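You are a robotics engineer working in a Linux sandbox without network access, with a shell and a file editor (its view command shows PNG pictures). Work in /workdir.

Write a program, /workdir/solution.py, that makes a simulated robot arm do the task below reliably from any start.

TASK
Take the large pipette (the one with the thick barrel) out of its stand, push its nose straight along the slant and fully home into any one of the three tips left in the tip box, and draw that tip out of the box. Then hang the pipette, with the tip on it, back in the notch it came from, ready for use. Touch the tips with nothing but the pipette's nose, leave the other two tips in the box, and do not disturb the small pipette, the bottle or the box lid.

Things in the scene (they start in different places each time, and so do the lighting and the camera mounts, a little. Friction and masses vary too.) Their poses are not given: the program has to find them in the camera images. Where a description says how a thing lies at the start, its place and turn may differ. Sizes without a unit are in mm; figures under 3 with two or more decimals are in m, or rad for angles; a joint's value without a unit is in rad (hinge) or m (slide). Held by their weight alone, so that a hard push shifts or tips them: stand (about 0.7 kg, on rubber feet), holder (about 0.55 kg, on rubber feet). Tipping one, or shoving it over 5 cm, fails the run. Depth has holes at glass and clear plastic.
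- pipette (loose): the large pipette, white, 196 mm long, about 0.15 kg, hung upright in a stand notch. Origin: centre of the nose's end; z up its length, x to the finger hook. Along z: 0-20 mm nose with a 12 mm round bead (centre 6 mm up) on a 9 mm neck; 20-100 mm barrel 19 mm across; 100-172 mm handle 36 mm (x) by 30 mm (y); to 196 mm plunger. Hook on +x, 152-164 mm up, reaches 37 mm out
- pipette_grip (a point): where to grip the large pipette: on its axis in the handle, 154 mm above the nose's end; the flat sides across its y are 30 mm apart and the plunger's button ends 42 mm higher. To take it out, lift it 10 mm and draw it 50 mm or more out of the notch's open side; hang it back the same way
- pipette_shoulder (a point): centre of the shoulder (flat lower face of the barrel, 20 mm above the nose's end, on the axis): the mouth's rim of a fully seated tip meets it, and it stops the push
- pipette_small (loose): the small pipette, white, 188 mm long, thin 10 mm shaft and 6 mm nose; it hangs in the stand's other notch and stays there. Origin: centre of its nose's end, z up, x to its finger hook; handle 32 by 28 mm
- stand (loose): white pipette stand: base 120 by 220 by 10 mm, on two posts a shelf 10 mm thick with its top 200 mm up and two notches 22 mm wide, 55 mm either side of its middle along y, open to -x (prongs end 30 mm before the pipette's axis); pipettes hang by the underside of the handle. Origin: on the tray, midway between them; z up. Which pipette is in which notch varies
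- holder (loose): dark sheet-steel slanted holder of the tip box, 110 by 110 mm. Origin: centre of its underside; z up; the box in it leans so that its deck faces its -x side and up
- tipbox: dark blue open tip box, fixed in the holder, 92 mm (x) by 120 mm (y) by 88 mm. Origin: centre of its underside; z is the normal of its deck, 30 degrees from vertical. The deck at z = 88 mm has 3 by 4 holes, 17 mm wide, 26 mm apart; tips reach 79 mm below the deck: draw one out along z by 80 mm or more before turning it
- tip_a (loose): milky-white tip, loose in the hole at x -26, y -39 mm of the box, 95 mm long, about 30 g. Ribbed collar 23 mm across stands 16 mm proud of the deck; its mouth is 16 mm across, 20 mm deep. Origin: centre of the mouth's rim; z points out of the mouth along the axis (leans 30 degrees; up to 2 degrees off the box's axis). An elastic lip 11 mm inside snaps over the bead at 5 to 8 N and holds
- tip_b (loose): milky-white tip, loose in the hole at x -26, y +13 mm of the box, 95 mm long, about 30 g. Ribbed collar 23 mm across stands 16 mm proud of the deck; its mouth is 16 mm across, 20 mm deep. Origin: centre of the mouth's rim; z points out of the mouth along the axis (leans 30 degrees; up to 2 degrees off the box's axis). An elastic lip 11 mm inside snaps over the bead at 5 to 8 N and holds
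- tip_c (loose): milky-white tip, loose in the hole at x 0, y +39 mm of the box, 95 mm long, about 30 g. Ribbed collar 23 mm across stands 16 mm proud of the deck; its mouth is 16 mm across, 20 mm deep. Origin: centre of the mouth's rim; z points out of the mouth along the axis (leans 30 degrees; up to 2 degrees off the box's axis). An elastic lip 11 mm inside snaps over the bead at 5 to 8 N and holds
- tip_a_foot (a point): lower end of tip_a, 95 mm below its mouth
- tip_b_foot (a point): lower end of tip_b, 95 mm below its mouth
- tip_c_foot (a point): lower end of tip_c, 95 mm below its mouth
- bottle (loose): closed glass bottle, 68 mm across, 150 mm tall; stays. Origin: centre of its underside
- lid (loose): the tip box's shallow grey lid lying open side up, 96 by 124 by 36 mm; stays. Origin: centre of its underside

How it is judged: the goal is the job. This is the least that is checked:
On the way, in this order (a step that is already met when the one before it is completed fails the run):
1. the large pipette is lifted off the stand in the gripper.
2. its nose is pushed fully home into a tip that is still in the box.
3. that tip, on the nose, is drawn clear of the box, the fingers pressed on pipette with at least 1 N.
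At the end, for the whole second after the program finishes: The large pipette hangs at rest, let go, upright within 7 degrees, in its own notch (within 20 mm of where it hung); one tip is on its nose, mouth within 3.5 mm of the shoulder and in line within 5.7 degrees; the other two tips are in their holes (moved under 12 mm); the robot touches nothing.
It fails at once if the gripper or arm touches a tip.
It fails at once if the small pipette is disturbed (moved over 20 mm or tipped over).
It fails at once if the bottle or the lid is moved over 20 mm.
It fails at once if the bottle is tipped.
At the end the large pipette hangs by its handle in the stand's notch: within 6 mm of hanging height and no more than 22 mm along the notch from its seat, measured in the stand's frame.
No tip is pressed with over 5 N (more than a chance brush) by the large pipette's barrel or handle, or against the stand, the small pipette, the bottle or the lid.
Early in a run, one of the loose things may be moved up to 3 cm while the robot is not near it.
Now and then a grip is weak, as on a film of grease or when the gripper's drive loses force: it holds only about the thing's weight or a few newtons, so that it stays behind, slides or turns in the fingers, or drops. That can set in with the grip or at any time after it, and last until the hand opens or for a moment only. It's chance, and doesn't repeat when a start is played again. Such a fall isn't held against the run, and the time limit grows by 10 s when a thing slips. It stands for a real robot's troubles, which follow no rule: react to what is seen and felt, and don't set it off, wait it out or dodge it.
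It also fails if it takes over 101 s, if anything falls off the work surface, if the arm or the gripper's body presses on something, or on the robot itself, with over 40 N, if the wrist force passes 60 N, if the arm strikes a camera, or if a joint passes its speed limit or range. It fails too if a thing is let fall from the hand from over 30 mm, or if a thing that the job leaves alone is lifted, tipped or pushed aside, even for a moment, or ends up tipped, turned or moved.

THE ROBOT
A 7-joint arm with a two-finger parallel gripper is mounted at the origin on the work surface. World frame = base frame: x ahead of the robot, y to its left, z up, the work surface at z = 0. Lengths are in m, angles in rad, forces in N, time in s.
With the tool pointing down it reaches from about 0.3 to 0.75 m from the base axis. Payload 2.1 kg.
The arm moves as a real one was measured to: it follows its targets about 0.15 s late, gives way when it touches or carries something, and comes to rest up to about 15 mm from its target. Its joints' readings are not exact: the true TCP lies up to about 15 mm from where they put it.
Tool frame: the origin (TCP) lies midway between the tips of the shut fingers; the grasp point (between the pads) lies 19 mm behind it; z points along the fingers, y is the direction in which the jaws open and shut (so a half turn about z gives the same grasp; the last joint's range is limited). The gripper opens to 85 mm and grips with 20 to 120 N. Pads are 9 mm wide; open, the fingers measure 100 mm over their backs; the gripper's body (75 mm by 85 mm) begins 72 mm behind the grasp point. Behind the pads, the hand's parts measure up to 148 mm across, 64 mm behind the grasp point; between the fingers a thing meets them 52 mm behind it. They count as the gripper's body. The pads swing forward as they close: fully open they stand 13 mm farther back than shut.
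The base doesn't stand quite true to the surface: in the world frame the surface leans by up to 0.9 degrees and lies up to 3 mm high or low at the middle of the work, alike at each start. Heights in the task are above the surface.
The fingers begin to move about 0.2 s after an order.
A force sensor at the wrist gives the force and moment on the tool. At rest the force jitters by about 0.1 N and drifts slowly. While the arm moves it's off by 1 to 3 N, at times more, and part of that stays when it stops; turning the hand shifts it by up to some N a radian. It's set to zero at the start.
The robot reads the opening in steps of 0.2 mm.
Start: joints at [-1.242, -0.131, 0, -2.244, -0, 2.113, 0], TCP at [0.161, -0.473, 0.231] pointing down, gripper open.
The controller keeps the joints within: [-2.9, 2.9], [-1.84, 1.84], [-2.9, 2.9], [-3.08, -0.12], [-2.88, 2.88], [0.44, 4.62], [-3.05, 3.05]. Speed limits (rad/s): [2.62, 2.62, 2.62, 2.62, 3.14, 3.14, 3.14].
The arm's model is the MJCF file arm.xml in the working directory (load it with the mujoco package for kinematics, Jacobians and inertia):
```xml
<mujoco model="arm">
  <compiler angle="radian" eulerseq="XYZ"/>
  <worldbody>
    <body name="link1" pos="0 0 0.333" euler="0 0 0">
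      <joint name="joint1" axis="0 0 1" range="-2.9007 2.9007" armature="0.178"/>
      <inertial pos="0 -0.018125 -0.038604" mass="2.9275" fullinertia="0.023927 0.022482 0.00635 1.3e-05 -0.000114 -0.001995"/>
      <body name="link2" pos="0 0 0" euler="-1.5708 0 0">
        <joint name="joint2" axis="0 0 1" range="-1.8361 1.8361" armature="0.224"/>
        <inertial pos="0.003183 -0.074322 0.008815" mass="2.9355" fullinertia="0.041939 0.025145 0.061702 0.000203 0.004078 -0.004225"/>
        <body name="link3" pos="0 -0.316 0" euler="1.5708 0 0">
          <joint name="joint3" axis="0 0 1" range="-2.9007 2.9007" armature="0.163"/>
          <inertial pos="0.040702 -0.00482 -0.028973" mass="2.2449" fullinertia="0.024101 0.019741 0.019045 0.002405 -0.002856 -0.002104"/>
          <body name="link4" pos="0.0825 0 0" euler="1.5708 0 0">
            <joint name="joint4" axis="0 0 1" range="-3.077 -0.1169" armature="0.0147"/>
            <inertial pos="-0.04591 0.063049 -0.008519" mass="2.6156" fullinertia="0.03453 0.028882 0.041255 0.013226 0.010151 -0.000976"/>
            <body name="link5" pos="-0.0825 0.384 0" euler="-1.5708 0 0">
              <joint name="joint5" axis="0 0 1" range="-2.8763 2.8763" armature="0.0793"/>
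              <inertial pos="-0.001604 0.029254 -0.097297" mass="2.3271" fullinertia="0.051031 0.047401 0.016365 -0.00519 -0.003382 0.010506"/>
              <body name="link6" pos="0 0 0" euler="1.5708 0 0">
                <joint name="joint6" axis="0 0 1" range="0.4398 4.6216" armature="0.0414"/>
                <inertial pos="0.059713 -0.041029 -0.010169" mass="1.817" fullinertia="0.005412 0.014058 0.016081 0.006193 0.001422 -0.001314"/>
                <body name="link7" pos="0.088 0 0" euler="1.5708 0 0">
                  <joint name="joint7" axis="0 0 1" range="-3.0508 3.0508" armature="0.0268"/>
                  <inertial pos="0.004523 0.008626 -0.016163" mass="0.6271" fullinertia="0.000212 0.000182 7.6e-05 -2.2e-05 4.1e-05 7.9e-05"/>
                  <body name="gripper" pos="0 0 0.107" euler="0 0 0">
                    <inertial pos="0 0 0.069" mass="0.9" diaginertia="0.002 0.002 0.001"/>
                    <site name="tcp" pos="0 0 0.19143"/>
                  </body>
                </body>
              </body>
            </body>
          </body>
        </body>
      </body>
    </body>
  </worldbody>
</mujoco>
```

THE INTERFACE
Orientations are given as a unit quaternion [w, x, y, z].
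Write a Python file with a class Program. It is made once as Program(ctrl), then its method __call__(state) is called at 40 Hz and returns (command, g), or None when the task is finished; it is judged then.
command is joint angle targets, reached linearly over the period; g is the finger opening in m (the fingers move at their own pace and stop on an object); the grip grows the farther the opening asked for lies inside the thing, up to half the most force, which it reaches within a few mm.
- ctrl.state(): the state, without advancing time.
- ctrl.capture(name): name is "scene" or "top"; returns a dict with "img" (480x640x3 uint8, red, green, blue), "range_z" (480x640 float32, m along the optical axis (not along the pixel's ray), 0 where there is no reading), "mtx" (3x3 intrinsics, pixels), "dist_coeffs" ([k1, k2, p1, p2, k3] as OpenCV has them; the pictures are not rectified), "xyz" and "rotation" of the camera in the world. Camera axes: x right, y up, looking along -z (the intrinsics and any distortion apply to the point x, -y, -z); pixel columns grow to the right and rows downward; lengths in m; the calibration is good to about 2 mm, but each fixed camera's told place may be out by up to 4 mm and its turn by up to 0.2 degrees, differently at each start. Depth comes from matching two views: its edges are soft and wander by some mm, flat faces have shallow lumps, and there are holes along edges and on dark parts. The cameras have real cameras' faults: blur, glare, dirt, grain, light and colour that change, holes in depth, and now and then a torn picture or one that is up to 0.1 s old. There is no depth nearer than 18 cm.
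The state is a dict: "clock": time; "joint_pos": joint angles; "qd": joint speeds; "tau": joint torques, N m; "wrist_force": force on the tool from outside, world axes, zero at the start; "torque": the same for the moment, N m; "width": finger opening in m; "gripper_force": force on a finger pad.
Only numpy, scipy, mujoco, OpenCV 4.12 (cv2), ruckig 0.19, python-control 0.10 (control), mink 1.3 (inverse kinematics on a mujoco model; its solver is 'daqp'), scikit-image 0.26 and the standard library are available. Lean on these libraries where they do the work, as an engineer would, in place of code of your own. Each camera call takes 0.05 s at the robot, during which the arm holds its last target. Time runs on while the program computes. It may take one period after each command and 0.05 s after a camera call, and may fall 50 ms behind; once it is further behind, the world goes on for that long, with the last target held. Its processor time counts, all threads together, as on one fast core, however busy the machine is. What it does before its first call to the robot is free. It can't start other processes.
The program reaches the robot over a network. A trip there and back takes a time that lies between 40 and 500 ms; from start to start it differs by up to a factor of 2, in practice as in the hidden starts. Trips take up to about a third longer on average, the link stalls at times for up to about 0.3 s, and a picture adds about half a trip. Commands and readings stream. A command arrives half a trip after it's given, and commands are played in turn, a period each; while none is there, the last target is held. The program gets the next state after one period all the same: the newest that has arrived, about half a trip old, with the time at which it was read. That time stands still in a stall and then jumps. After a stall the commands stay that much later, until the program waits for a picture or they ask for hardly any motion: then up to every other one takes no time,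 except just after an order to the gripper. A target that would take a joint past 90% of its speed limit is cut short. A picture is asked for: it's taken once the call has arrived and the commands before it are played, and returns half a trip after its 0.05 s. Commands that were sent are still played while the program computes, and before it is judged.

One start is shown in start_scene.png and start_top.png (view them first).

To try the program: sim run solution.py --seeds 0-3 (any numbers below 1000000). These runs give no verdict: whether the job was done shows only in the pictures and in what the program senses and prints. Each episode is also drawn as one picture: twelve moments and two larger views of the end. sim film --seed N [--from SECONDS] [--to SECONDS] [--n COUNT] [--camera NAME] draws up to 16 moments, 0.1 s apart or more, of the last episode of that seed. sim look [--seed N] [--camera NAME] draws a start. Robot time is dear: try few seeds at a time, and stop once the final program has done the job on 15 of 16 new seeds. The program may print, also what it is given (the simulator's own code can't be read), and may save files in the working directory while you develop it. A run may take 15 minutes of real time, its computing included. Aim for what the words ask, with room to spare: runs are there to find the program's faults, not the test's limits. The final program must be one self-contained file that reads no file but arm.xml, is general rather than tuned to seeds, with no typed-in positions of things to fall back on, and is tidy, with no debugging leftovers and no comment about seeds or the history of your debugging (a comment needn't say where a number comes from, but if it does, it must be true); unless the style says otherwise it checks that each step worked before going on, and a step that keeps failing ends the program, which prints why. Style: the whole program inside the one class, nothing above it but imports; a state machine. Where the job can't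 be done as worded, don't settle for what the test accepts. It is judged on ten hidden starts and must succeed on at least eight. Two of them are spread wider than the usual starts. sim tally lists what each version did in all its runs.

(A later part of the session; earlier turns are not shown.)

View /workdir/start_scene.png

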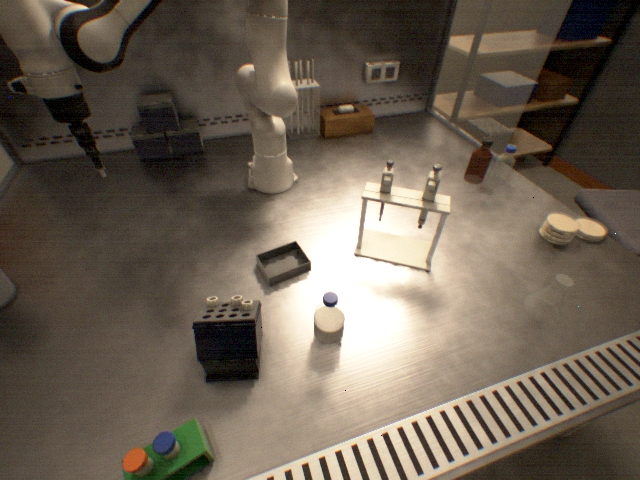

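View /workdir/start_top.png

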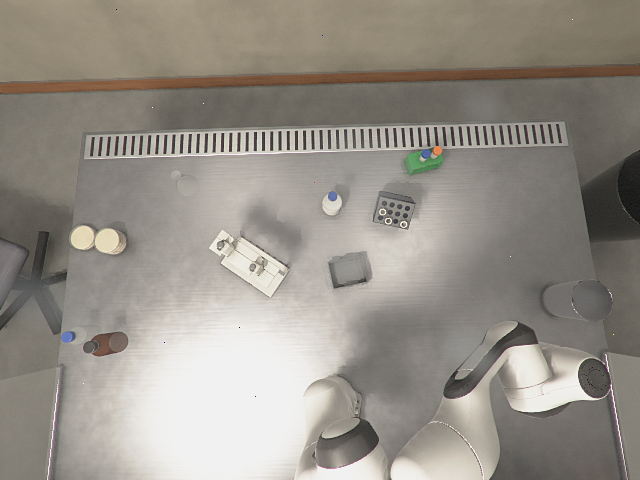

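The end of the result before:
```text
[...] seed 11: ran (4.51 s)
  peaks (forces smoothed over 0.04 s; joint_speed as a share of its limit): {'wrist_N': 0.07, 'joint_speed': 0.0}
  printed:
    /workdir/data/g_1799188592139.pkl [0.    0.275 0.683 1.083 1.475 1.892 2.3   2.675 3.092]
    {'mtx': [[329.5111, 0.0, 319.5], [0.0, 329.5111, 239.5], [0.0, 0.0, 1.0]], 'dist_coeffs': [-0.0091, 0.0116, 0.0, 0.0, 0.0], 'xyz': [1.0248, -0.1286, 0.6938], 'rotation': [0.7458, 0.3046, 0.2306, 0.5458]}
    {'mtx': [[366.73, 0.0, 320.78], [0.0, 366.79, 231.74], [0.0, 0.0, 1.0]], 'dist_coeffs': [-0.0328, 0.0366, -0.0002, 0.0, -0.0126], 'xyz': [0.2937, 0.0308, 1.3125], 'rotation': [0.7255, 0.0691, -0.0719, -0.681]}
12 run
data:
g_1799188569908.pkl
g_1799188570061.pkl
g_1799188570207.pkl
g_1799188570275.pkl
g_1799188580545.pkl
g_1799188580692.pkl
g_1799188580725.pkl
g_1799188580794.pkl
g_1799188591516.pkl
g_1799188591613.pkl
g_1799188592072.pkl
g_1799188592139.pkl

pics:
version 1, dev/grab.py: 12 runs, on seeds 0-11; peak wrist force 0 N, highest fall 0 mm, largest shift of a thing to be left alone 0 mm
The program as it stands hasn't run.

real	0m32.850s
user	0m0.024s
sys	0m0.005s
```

```bash
cd /workdir/data; i=0; for f in 569908 570275 570061 570207 580794 580692 580545 580725 591516 591613 592072 592139; do mv g_1799188$f.pkl s$i.pkl; i=$((i+1)); done; cd ..
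cat > dev/util.py <<'E'
import numpy as np, pickle, cv2
from scipy.spatial.transform import Rotation as Rot
def load(i): return pickle.load(open(f'/workdir/data/s{i}.pkl','rb'))
def camR(c): return Rot.from_quat(c['rotation'],scalar_first=True).as_matrix()@np.diag([1,-1,-1.])
def rays(c):
    u,v=np.meshgrid(np.arange(640.),np.arange(480.))
    p=cv2.undistortPoints(np.stack([u,v],-1).reshape(-1,1,2),np.array(c['mtx']),np.array(c['dist_coeffs'])).reshape(480,640,2)
    return np.dstack([p,np.ones((480,640))])
def cloud(c,z=None):
    z=c['range_z'] if z is None else z
    P=(rays(c)*z[...,None])@camR(c).T+c['xyz']; P[z<=0]=np.nan
    return P
def proj(c,P):
    Q=(np.asarray(P,float).reshape(-1,3)-c['xyz'])@camR(c)
    return cv2.projectPoints(Q,np.zeros(3),np.zeros(3),np.array(c['mtx']),np.array(c['dist_coeffs']))[0].reshape(-1,2)
E
cat > dev/v1.py <<'E'
from util import *
for n in('scene','top'):
    ims=[load(i)[n][0]['img'] for i in range(12)]
    ims=[im[100:440,100:560] if n=='scene' else cv2.resize(im[130:360,170:480],(460,340),interpolation=cv2.INTER_CUBIC) for im in ims]
    cv2.imwrite(f'../pics/{n}_all.png',np.vstack([np.hstack(ims[k:k+4]) for k in(0,4,8)])[...,::-1])
E
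cd dev; python v1.py
```

View /workdir/pics/scene_all.png

View /workdir/pics/top_all.png

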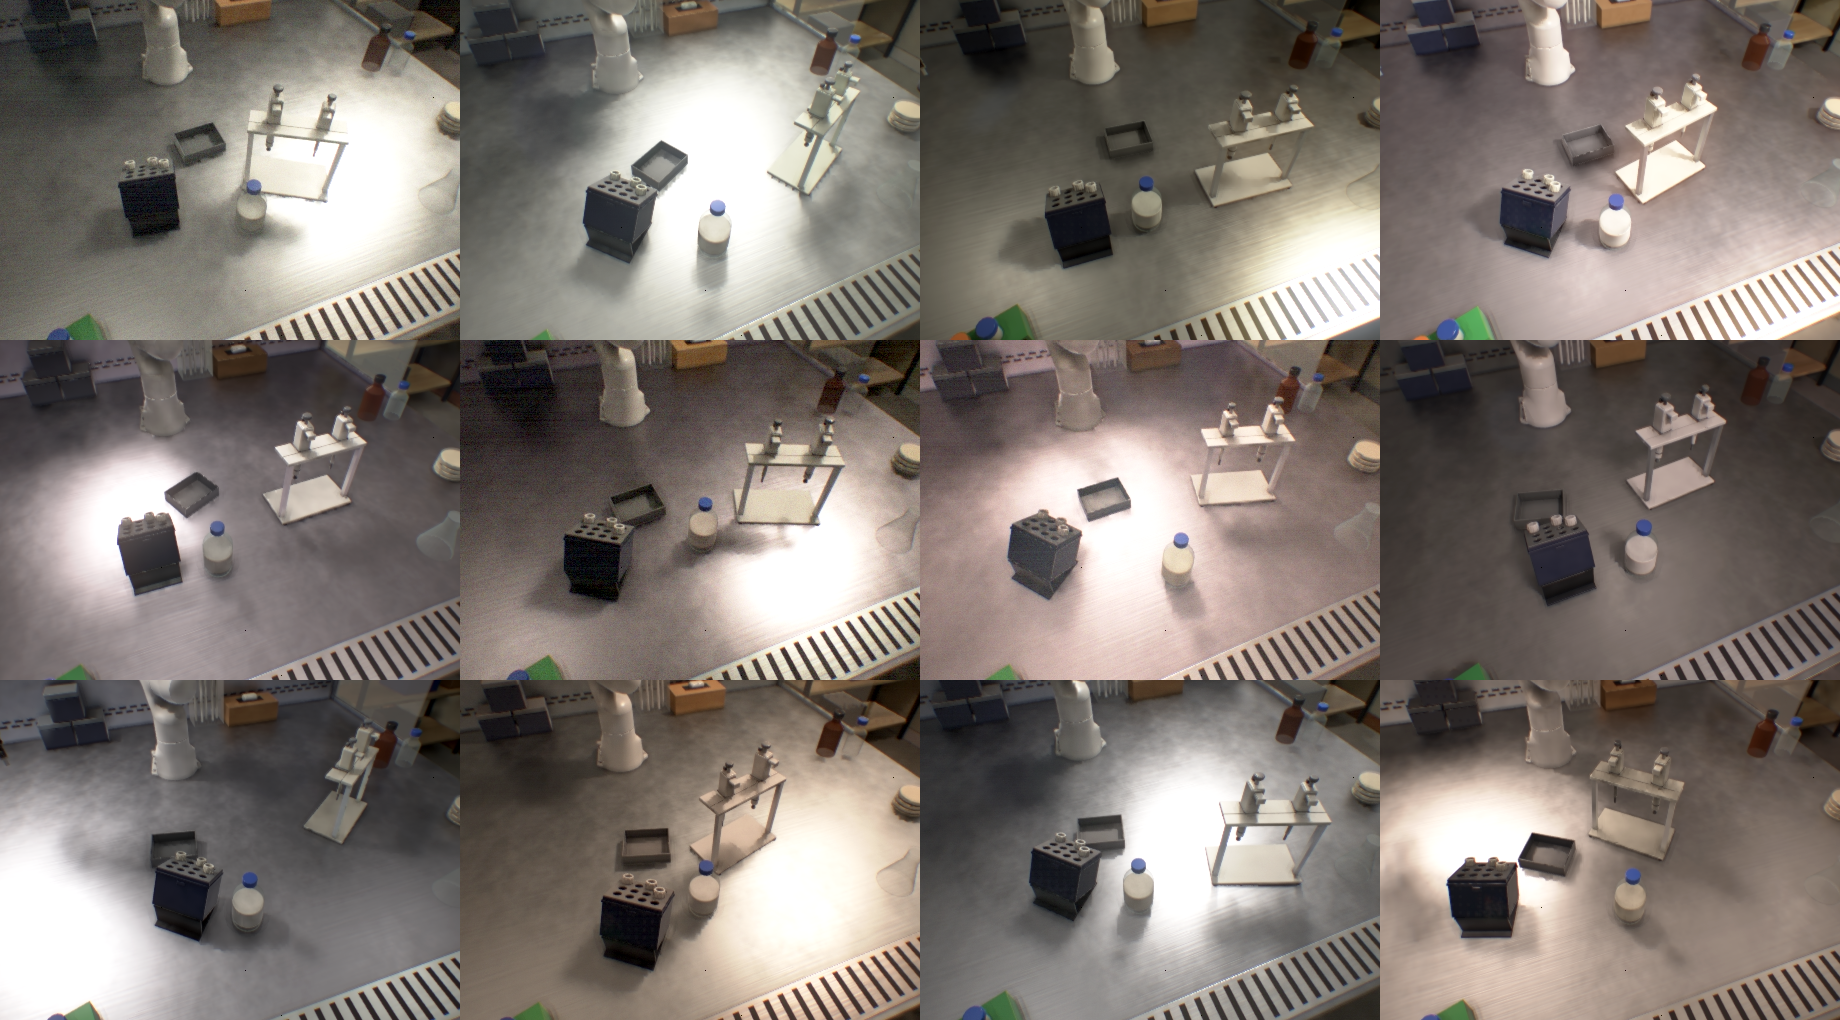

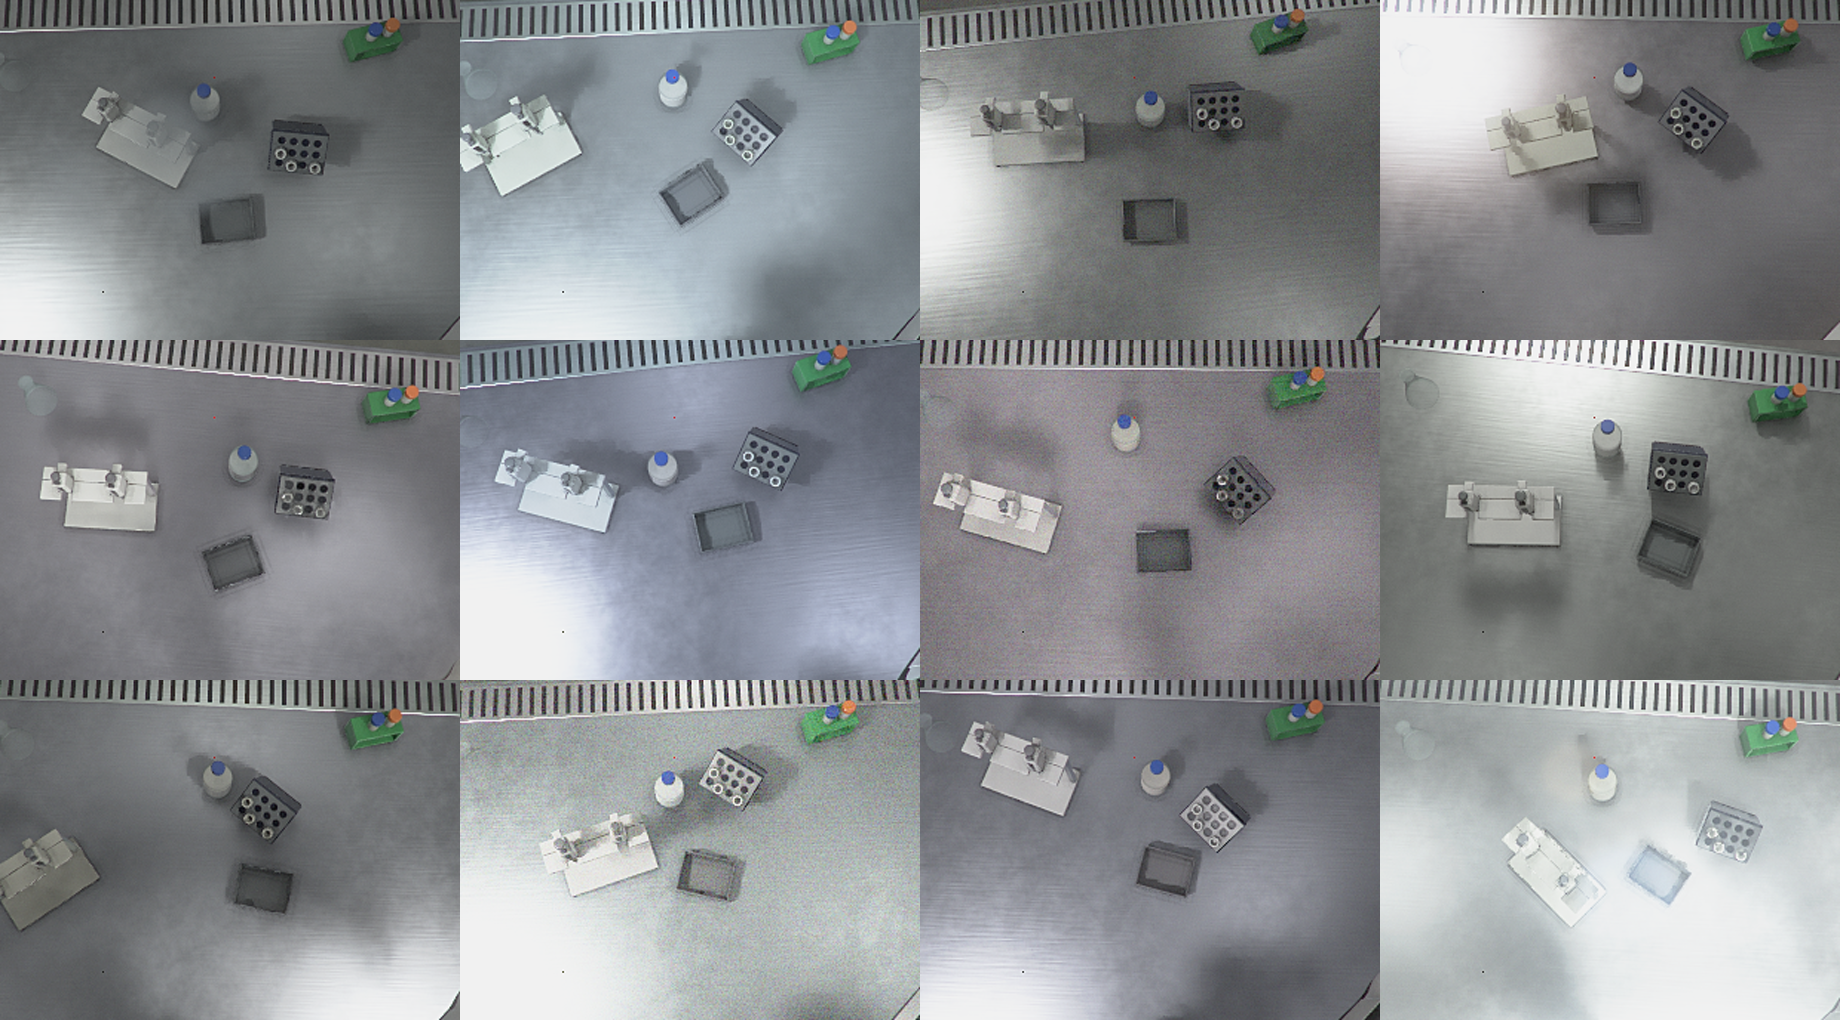

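```bash
cd /workdir/dev; cat > v2.py <<'E'
from util import *
import matplotlib; matplotlib.use('Agg'); import matplotlib.pyplot as plt, sys
fig,ax=plt.subplots(4,4,figsize=(20,18))
for r,i in enumerate((4,10)):
  d=load(i)
  P=cloud(d['top'][0])
  m=(P[...,2]>.18)&(P[...,2]<.22)&(P[...,1]>0)&(P[...,0]>.25)&(P[...,1]<.55)&(P[...,0]<.8)
  s=np.median(P[m],0); s[2]=.15
  m=(P[...,2]>.09)&(P[...,2]<.22)&(P[...,1]<-.05)&(P[...,0]>.35)&(P[...,1]>-.35)&(P[...,0]<.75)
  b=np.median(P[m],0); print(s,b)
  for k,n in enumerate(('scene','top')):
    c=d[n][0]; P=cloud(c)
    for j,(o,h) in enumerate(((s,75),(b,45))):
        if n=='top': h=int(h*.7)
        u,v=proj(c,o)[0].astype(int); sl=np.s_[v-h:v+h,u-h:u+h]
        ax[2*r+k,2*j].imshow(c['img'][sl]); ax[2*r+k,2*j+1].imshow(P[sl][...,2],cmap='turbo',vmin=-.01,vmax=.3 if j==0 else .18)
plt.tight_layout(); plt.savefig('../pics/a.png',dpi=90)
E
python v2.py; cd ..; sim look --seed 4; sim look --seed 4 --camera foo
```

View /workdir/pics/a.png

```text
[0.51048495 0.30742119 0.15      ] [ 0.55561322 -0.14972131  0.11154787]
[0.66139687 0.2875721  0.15      ] [ 0.55497724 -0.15537879  0.10595833]
picture: /workdir/pics/look_1.png
refused: cameras: scene, top
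```

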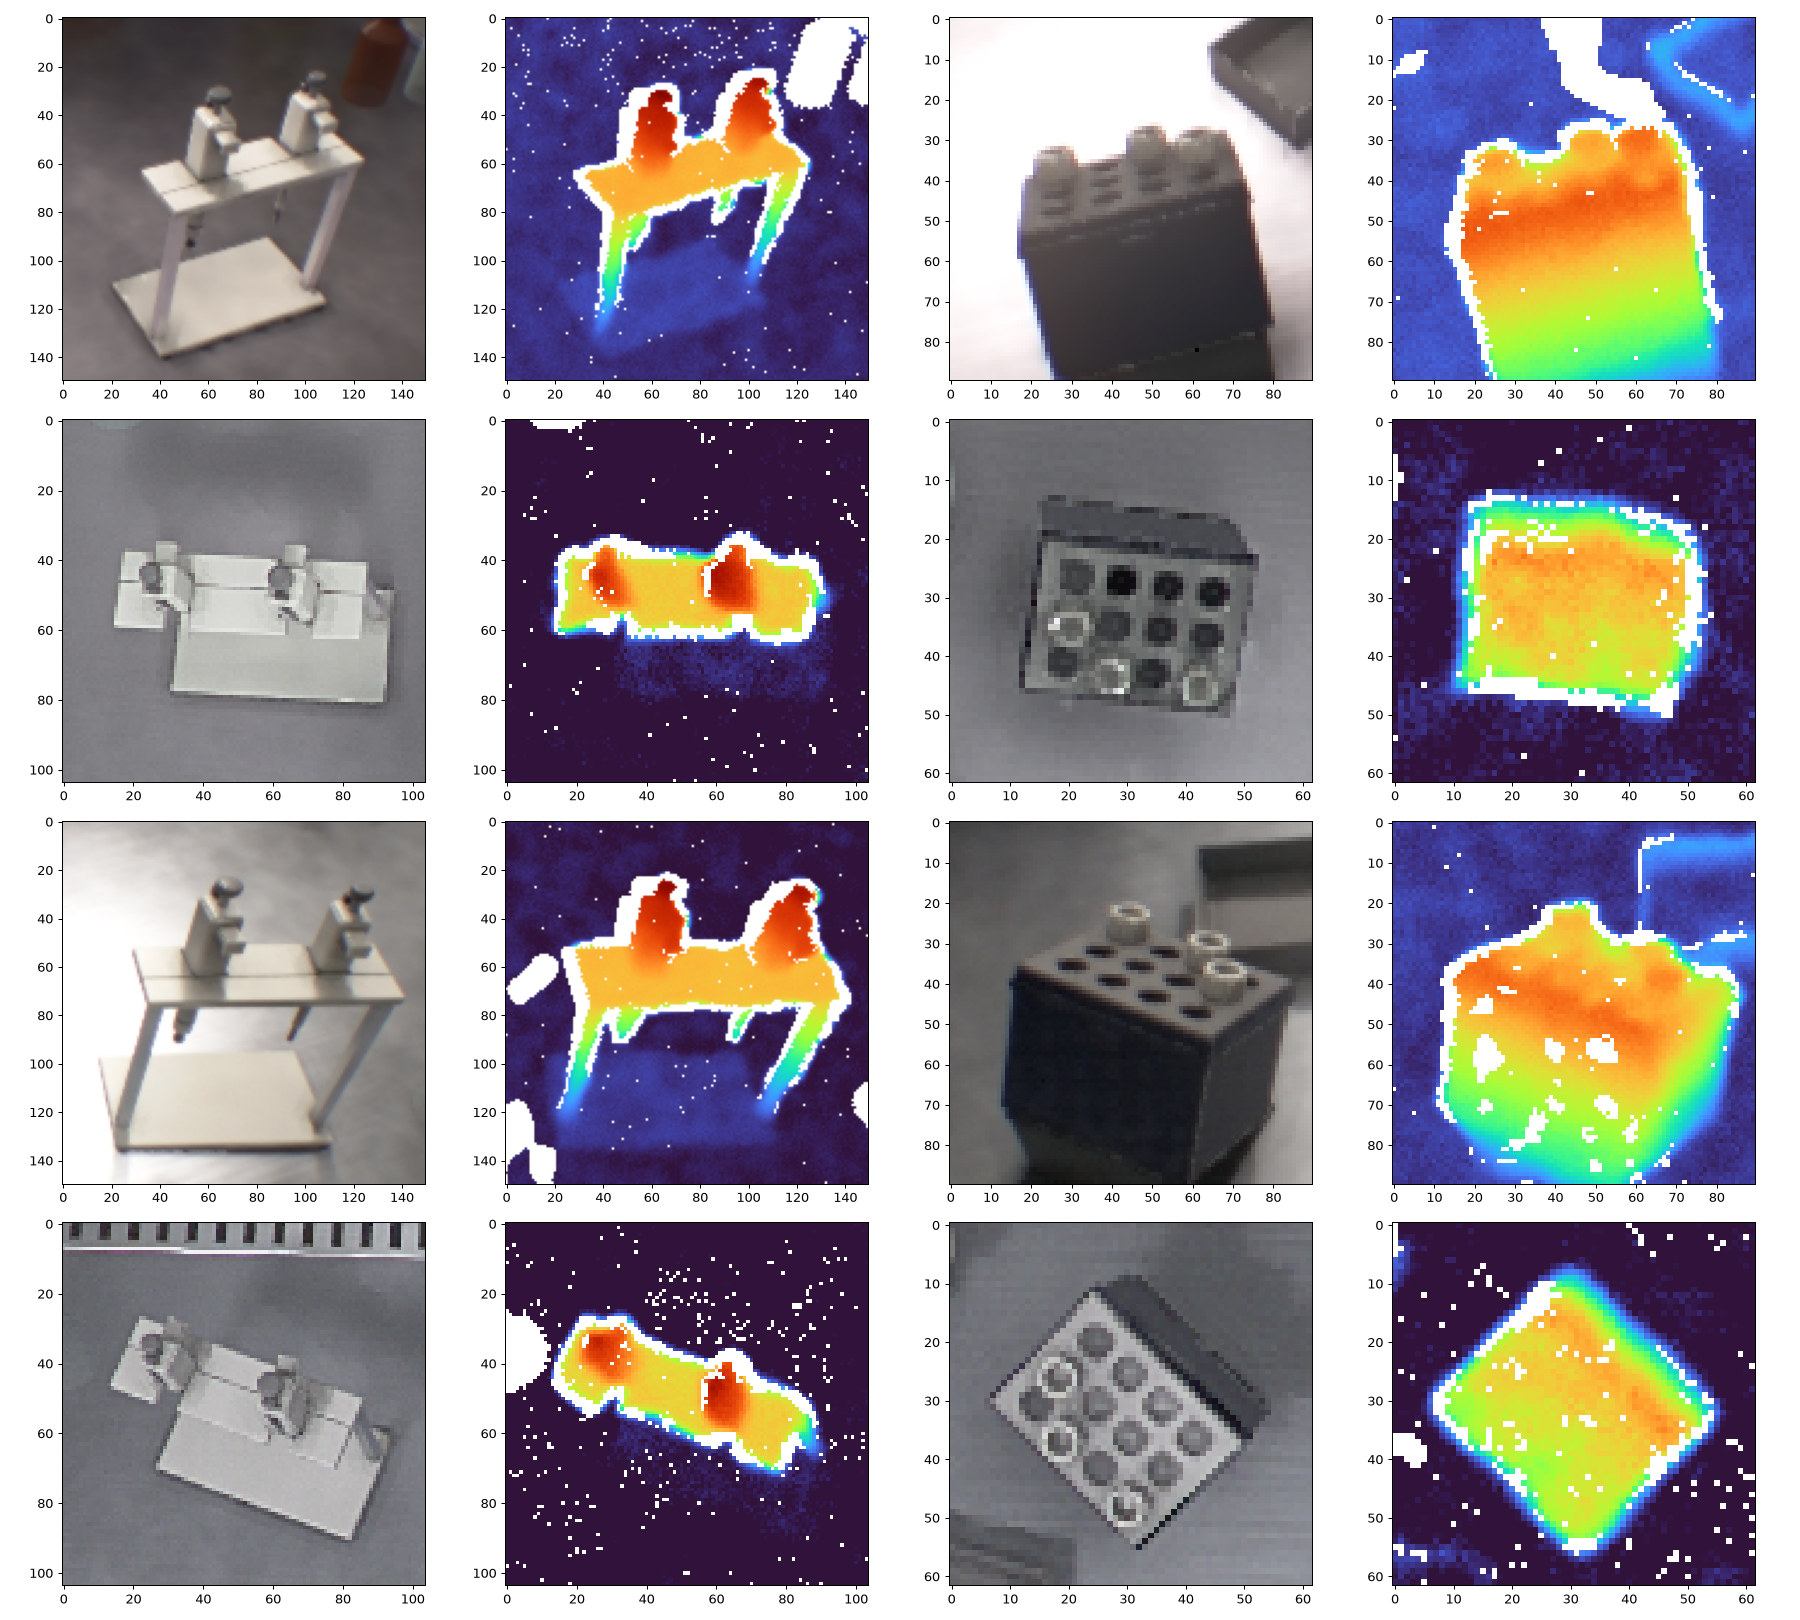

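View /workdir/pics/look_1.png

```bash
cd /workdir/dev; cat > v3.py <<'E'
from util import *
import matplotlib; matplotlib.use('Agg'); import matplotlib.pyplot as plt, sys
fig,ax=plt.subplots(3,4,figsize=(20,12))
for i in range(12):
  d=load(i)
  for k,n in enumerate(('scene','top')):
   for f in (0,3):
    P=cloud(d[n][f]); m=(P[...,0]>.25)&(P[...,0]<.8)&(abs(P[...,1]-.05)<.4)&(abs(P[...,2])<.04)
    Q=P[m]; A=np.c_[Q[:,0]-.55,Q[:,1],np.ones(len(Q))]; w=np.ones(len(Q),bool)
    for t in (.02,.01,.006,.006):
        p=np.linalg.lstsq(A[w],Q[w,2],rcond=None)[0]; r=Q[:,2]-A@p; w=abs(r)<t
    print(i,n,f,np.round(p*1000,1),round(r[w].std()*1000,2),end=' | ')
    if i<3: ax[i,2*k+f//3].imshow(P[...,2]-p[0]*(P[...,0]-.55)-p[1]*P[...,1]-p[2],vmin=-.012,vmax=.012,cmap='RdBu')
  print()
plt.tight_layout(); plt.savefig('../pics/a.png',dpi=90)
E
python v3.py
```

View /workdir/pics/a.png

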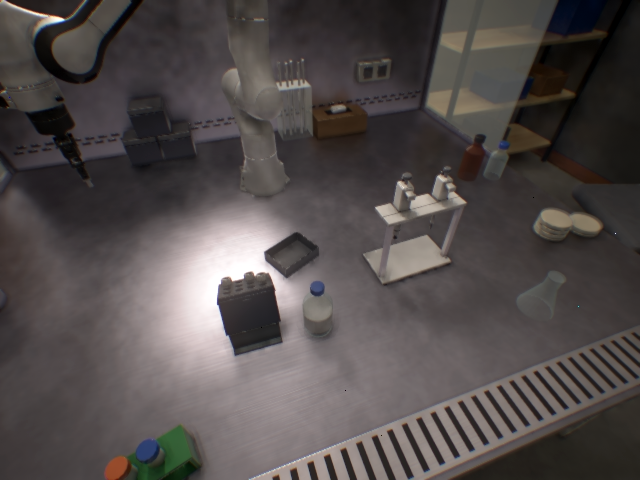

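```text
0 scene 0 [-8.4 -8.   5.2] 2.09 | 0 scene 3 [-7.9 -7.7  5.2] 2.1 | 0 top 0 [ -2.  -10.6   2.8] 2.96 | 0 top 3 [ -1.2 -11.6   2.7] 2.93 | 
1 scene 0 [-3.1 -9.2 -3.1] 2.04 | 1 scene 3 [-3.  -9.3 -3.2] 2.05 | 1 top 0 [-3.3 -6.9 -1.5] 2.98 | 1 top 3 [-3.4 -6.4 -1.5] 2.97 | 
2 scene 0 [-4.3 -7.  -4. ] 2.12 | 2 scene 3 [-3.8 -6.6 -4.1] 2.14 | 2 top 0 [  0.6 -10.7   3.3] 3.0 | 2 top 3 [  0.1 -10.8   3.6] 2.97 | 
3 scene 0 [ -3.9 -12.3  -0.3] 2.1 | 3 scene 3 [ -3.2 -12.5  -0.3] 2.16 | 3 top 0 [ -4.6 -13.   -4.8] 2.96 | 3 top 3 [ -4.3 -12.9  -4.6] 2.96 | 
4 scene 0 [-6.1 -9.9  4.2] 2.04 | 4 scene 3 [-5.5 -9.8  4.2] 2.11 | 4 top 0 [ -5.8 -11.6 -10.9] 2.98 | 4 top 3 [ -6.2 -10.9 -10.8] 2.99 | 
5 scene 0 [ -6.1 -11.5  -2.4] 2.12 | 5 scene 3 [ -7.  -12.9  -2.4] 2.11 | 5 top 0 [ -5.  -11.3  -3.2] 3.01 | 5 top 3 [ -4.8 -12.   -3.2] 2.98 | 
6 scene 0 [ -3.6 -11.8   4.5] 2.14 | 6 scene 3 [ -2.8 -11.3   4.3] 2.1 | 6 top 0 [ -3.7 -14.5  -3.5] 2.97 | 6 top 3 [ -2.4 -15.5  -3.4] 2.97 | 
7 scene 0 [ -7.2 -10.2   0.3] 2.02 | 7 scene 3 [ -7.2 -10.4   0.4] 2.02 | 7 top 0 [ -2.3 -12.1  -0.4] 2.93 | 7 top 3 [ -2.2 -12.5  -0.6] 2.97 | 
8 scene 0 [ -2.7 -14.2  -4.7] 2.09 | 8 scene 3 [ -2.9 -13.9  -4.7] 2.08 | 8 top 0 [ -4.  -10.9   1.5] 2.94 | 8 top 3 [ -5.3 -10.6   1.8] 2.92 | 
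9 scene 0 [-3.1 -8.  -5.7] 2.12 | 9 scene 3 [-3.5 -7.5 -5.7] 2.12 | 9 top 0 [ -1.9 -13.2  -4.4] 2.97 | 9 top 3 [ -1.6 -11.5  -4.7] 2.99 | 
10 scene 0 [-0.3 -9.5 -1.8] 2.11 | 10 scene 3 [ 0.3 -9.1 -1.8] 2.13 | 10 top 0 [ -3.1  -9.  -14.2] 2.97 | 10 top 3 [ -3.4  -8.5 -14.4] 2.95 | 
11 scene 0 [ -7.6 -11.8  -3.6] 2.15 | 11 scene 3 [ -7.  -11.2  -3.6] 2.13 | 11 top 0 [ -6.3 -12.2  -8.3] 2.99 | 11 top 3 [ -4.4 -11.5  -8. ] 3.02 |
```

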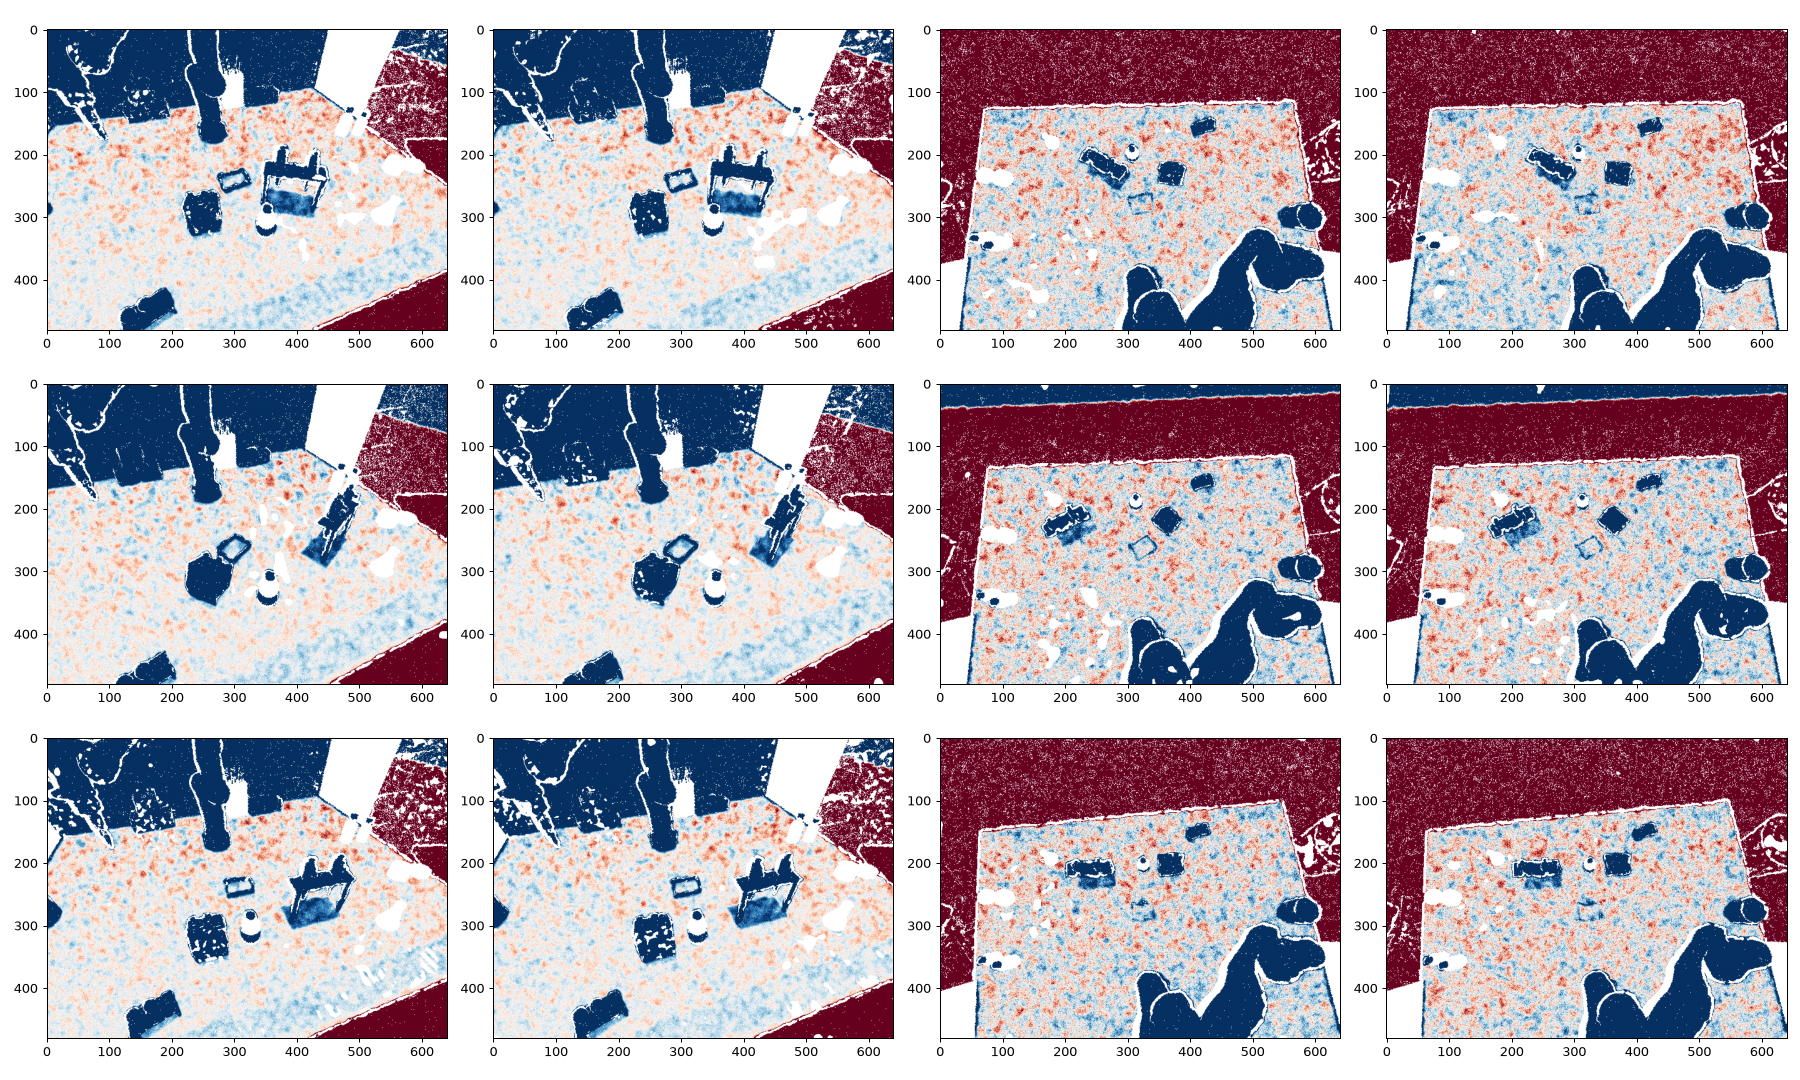

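```bash
cd /workdir/dev; cat > coarse.py <<'E'
from util import *
from scipy import ndimage as ndi
def plane(P):
    m=(P[...,0]>.25)&(P[...,0]<.8)&(abs(P[...,1])<.45)&(abs(P[...,2])<.04)
    Q=P[m][::5]; A=np.c_[Q[:,:2],np.ones(len(Q))]; w=np.ones(len(Q),bool)
    for t in (.02,.01,.006,.006):
        p=np.linalg.lstsq(A[w],Q[w,2],rcond=None)[0]; r=Q[:,2]-A@p; w=abs(r)<t
    return p
def clusters(Q,cell=.008):
    ij=np.floor((Q[:,:2]-Q[:,:2].min(0))/cell).astype(int); g=np.zeros(ij.max(0)+1,bool); g[tuple(ij.T)]=1
    l,n=ndi.label(g,np.ones((3,3))); l=l[tuple(ij.T)]
    return [Q[l==k] for k in range(1,n+1) if (l==k).sum()>60]
if __name__=='__main__':
  import matplotlib; matplotlib.use('Agg'); import matplotlib.pyplot as plt, sys
  fig,ax=plt.subplots(2,3,figsize=(20,14)); res={}
  for i in range(12):
    d=load(i); C={}
    for n in('scene','top'):
        P=cloud(d[n][0]); p=plane(P); P=P.reshape(-1,3); P=P[(P[:,0]>.2)&(np.hypot(P[:,0],P[:,1])<.9)]
        P[:,2]-=P[:,:2]@p[:2]+p[2]; P[:,:2]+=P[:,2:]*p[:2]; C[n]=P
    P=np.vstack(list(C.values()))
    for nm,lo,hi in(('stand',.19,.21),('box',.09,.16)):
      for Q in clusters(P[(P[:,2]>lo)&(P[:,2]<hi)]):
        (x,y),(w,h),a=cv2.minAreaRect((Q[:,:2]*1000).astype('f'))
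        if w>h: w,h,a=h,w,a-90
        print(i,nm,len(Q),np.round([x,y,w,h,a]))
        if len(Q)>1500 and ((nm=='stand' and 200<h<250 and w<90) or (nm=='box' and 110<h<150 and w>90)):
            res[i,nm]=(x/1000,y/1000,np.radians(a))
            R=Rot.from_euler('z',a,degrees=True).as_matrix(); L=(C['scene']-[x/1000,y/1000,0])@R*1000
            L=L[(abs(L[:,0])<100)&(abs(L[:,1])<(125 if nm=='stand' else 70))&(L[:,2]>6)]; r=int(nm=='box')
            for k,(a,b) in enumerate(((0,2),(1,2),(0,1))): ax[r,k].scatter(L[:,a],L[:,b],s=.2,c=L[:,2]); ax[r,k].set_aspect(1); ax[r,k].grid(True)
  pickle.dump(res,open('../data/coarse.pkl','wb')); print(len(res))
  plt.tight_layout(); plt.savefig('../pics/a.png',dpi=90)
E
python coarse.py
```

View /workdir/pics/a.png

```text
0 stand 2384 [576. 191.  81. 223. -28.]
0 box 67 [212. 729.  18.  30. -37.]
0 box 161 [235. 838.  34.  58.  12.]
0 box 334 [ 256. -836.   39.   73.   42.]
0 box 528 [ 317. -774.   74.  125.   67.]
0 box 2975 [ 538. -152.  122.  134.  -13.]
0 box 95 [545.  91.  12.  44.  49.]
0 box 247 [665.  53.  38.  68.  79.]
0 box 110 [645. 266.  11.  31.  23.]
0 box 525 [ 807. -361.   32.   64.  -23.]
1 stand 1590 [583. 396.  72. 230.  26.]
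1 box 145 [226. 842.  29.  61.   1.]
1 box 962 [ 289. -789.  126.  130.  -78.]
1 box 3576 [ 580. -127.  123.  142.  -44.]
1 box 113 [580. 361.  28.  93.  35.]
1 box 116 [639. 326.  36.  58.  -7.]
1 box 254 [707.  44.  35.  48.  39.]
1 box 578 [ 813. -359.   33.   66.   -6.]
2 stand 2363 [620. 263.  79. 225.  -5.]
2 box 87 [213. 747.  24.  54.  -3.]
2 box 157 [230. 839.  39.  62.  -1.]
2 box 956 [ 296. -793.  114.  137.  -76.]
2 box 3241 [ 623. -165.  126.  133.   83.]
2 box 210 [611. 185.  41.  96.  31.]
2 box 229 [641. -11.  30.  83.  71.]
2 box 126 [639. 375.  18.  49.  41.]
2 box 476 [ 807. -359.   32.   70.  -24.]
3 stand 2212 [559. 176.  75. 227.  14.]
3 box 145 [226. 834.  35.  64.   8.]
3 box 720 [ 288. -797.  106.  134.  -69.]
3 box 3345 [ 593. -165.  119.  138.  -38.]
3 box 99 [563. 287.  35.  63.  77.]
3 box 162 [584. 106.  25.  86.  56.]
3 box 243 [703. -13.  33.  49. -76.]
3 box 423 [ 814. -348.   30.   41.  -27.]
4 stand 1987 [510. 301.  78. 224.   2.]
4 box 88 [210. 742.  21.  49.   5.]
4 box 147 [226. 837.  36.  59.  21.]
4 box 685 [ 271. -796.   89.  151.  -45.]
4 box 195 [515. 230.  27.  95.  42.]
4 box 3023 [ 557. -152.  116.  124.   -3.]
4 box 113 [526. 415.  23.  47.  10.]
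4 box 231 [622.  -7.  32.  52.  67.]
4 box 518 [ 807. -361.   32.   68.  -25.]
5 stand 2198 [570. 289.  79. 224. -19.]
5 box 157 [229. 837.  29.  64.   2.]
5 box 912 [ 288. -792.  115.  135.  -69.]
5 box 3031 [ 586. -184.  117.  132.  -30.]
5 box 130 [557. 192.  27.  63.  71.]
5 box 76 [562. 342.  46.  54. -62.]
5 box 221 [600.  57.  33.  56.  72.]
5 box 116 [618. 385.  14.  52.  31.]
5 box 455 [ 808. -360.   31.   60.  -24.]
6 stand 1888 [505. 327.  74. 223. -14.]
6 box 71 [213. 726.  23.  29.  -4.]
6 box 147 [223. 834.  38.  69.  15.]
6 box 819 [ 292. -796.  106.  135.  -69.]
6 box 3400 [ 551. -210.  115.  151.  -52.]
6 box 126 [496. 228.  24.  44.  70.]
6 box 69 [510. 388.  11.  50.  26.]
6 box 127 [549. 426.  28.  42.  61.]
6 box 220 [691.  57.  33.  56.  79.]
6 box 399 [ 815. -348.   27.   39.  -23.]
7 stand 1999 [471. 241.  72. 219.   4.]
7 box 66 [211. 739.  23.  44.   0.]
7 box 163 [228. 837.  35.  62.   8.]
7 box 865 [ 289. -796.  106.  138.  -70.]
7 box 186 [486. 171.  60.  71.  -1.]
7 box 110 [483. 352.  17.  35.  49.]
7 box 3508 [ 602. -122.  125.  128.   -2.]
7 box 254 [676.  46.  40.  43. -76.]
7 box 574 [ 805. -364.   32.   70.  -24.]
8 stand 1492 [425. 422.  70. 230.  36.]
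8 box 78 [213. 739.  25.  41.  -1.]
8 box 152 [232. 833.  38.  58.  31.]
8 box 800 [ 293. -792.  113.  130.  -70.]
8 box 113 [488. 356.  40.  42. -49.]
8 box 3095 [588. -89. 123. 134. -39.]
8 box 250 [669.  25.  32.  57.  62.]
8 box 426 [ 811. -356.   27.   55.  -26.]
9 stand 1975 [506. 211.  83. 231.  16.]
9 box 61 [211. 744.  21.  44.  -2.]
9 box 151 [235. 837.  40.  47. -20.]
9 box 756 [ 302. -794.  123.  126.  -85.]
9 box 162 [523. 145.  40.  98.  36.]
9 box 67 [494. 319.  11.  42.  33.]
9 box 3490 [ 663. -101.  133.  139.   57.]
9 box 231 [650.  54.  33.  75.  70.]
9 box 591 [ 808. -359.   32.   71.  -23.]
10 stand 2532 [664. 292.  78. 228. -20.]
10 box 143 [230. 840.  38.  55. -19.]
10 box 638 [ 283. -796.   88.  139.  -51.]
10 box 3120 [ 555. -151.  121.  131.  -47.]
10 box 217 [652. -12.  29.  46.  68.]
10 box 68 [646. 237.  24.  35.   6.]
10 box 135 [650. 192.  14.  48.  48.]
10 box 173 [714. 391.  16.  56.  28.]
10 box 444 [ 809. -359.   31.   62.  -24.]
11 stand 2174 [441. 138.  79. 225. -42.]
11 box 144 [221. 839.  36.  61.  -3.]
11 box 715 [ 287. -794.  111.  137.  -69.]
11 box 95 [382.  53.  20.  57.  71.]
11 box 61 [467. 187.  15.  43.  48.]
11 box 3263 [ 550. -253.  127.  131.  -15.]
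11 box 86 [522. 201.  16.  38.  64.]
11 box 260 [659.  58.  32.  70.  37.]
11 box 496 [ 806. -363.   31.   61.  -24.]
22
```

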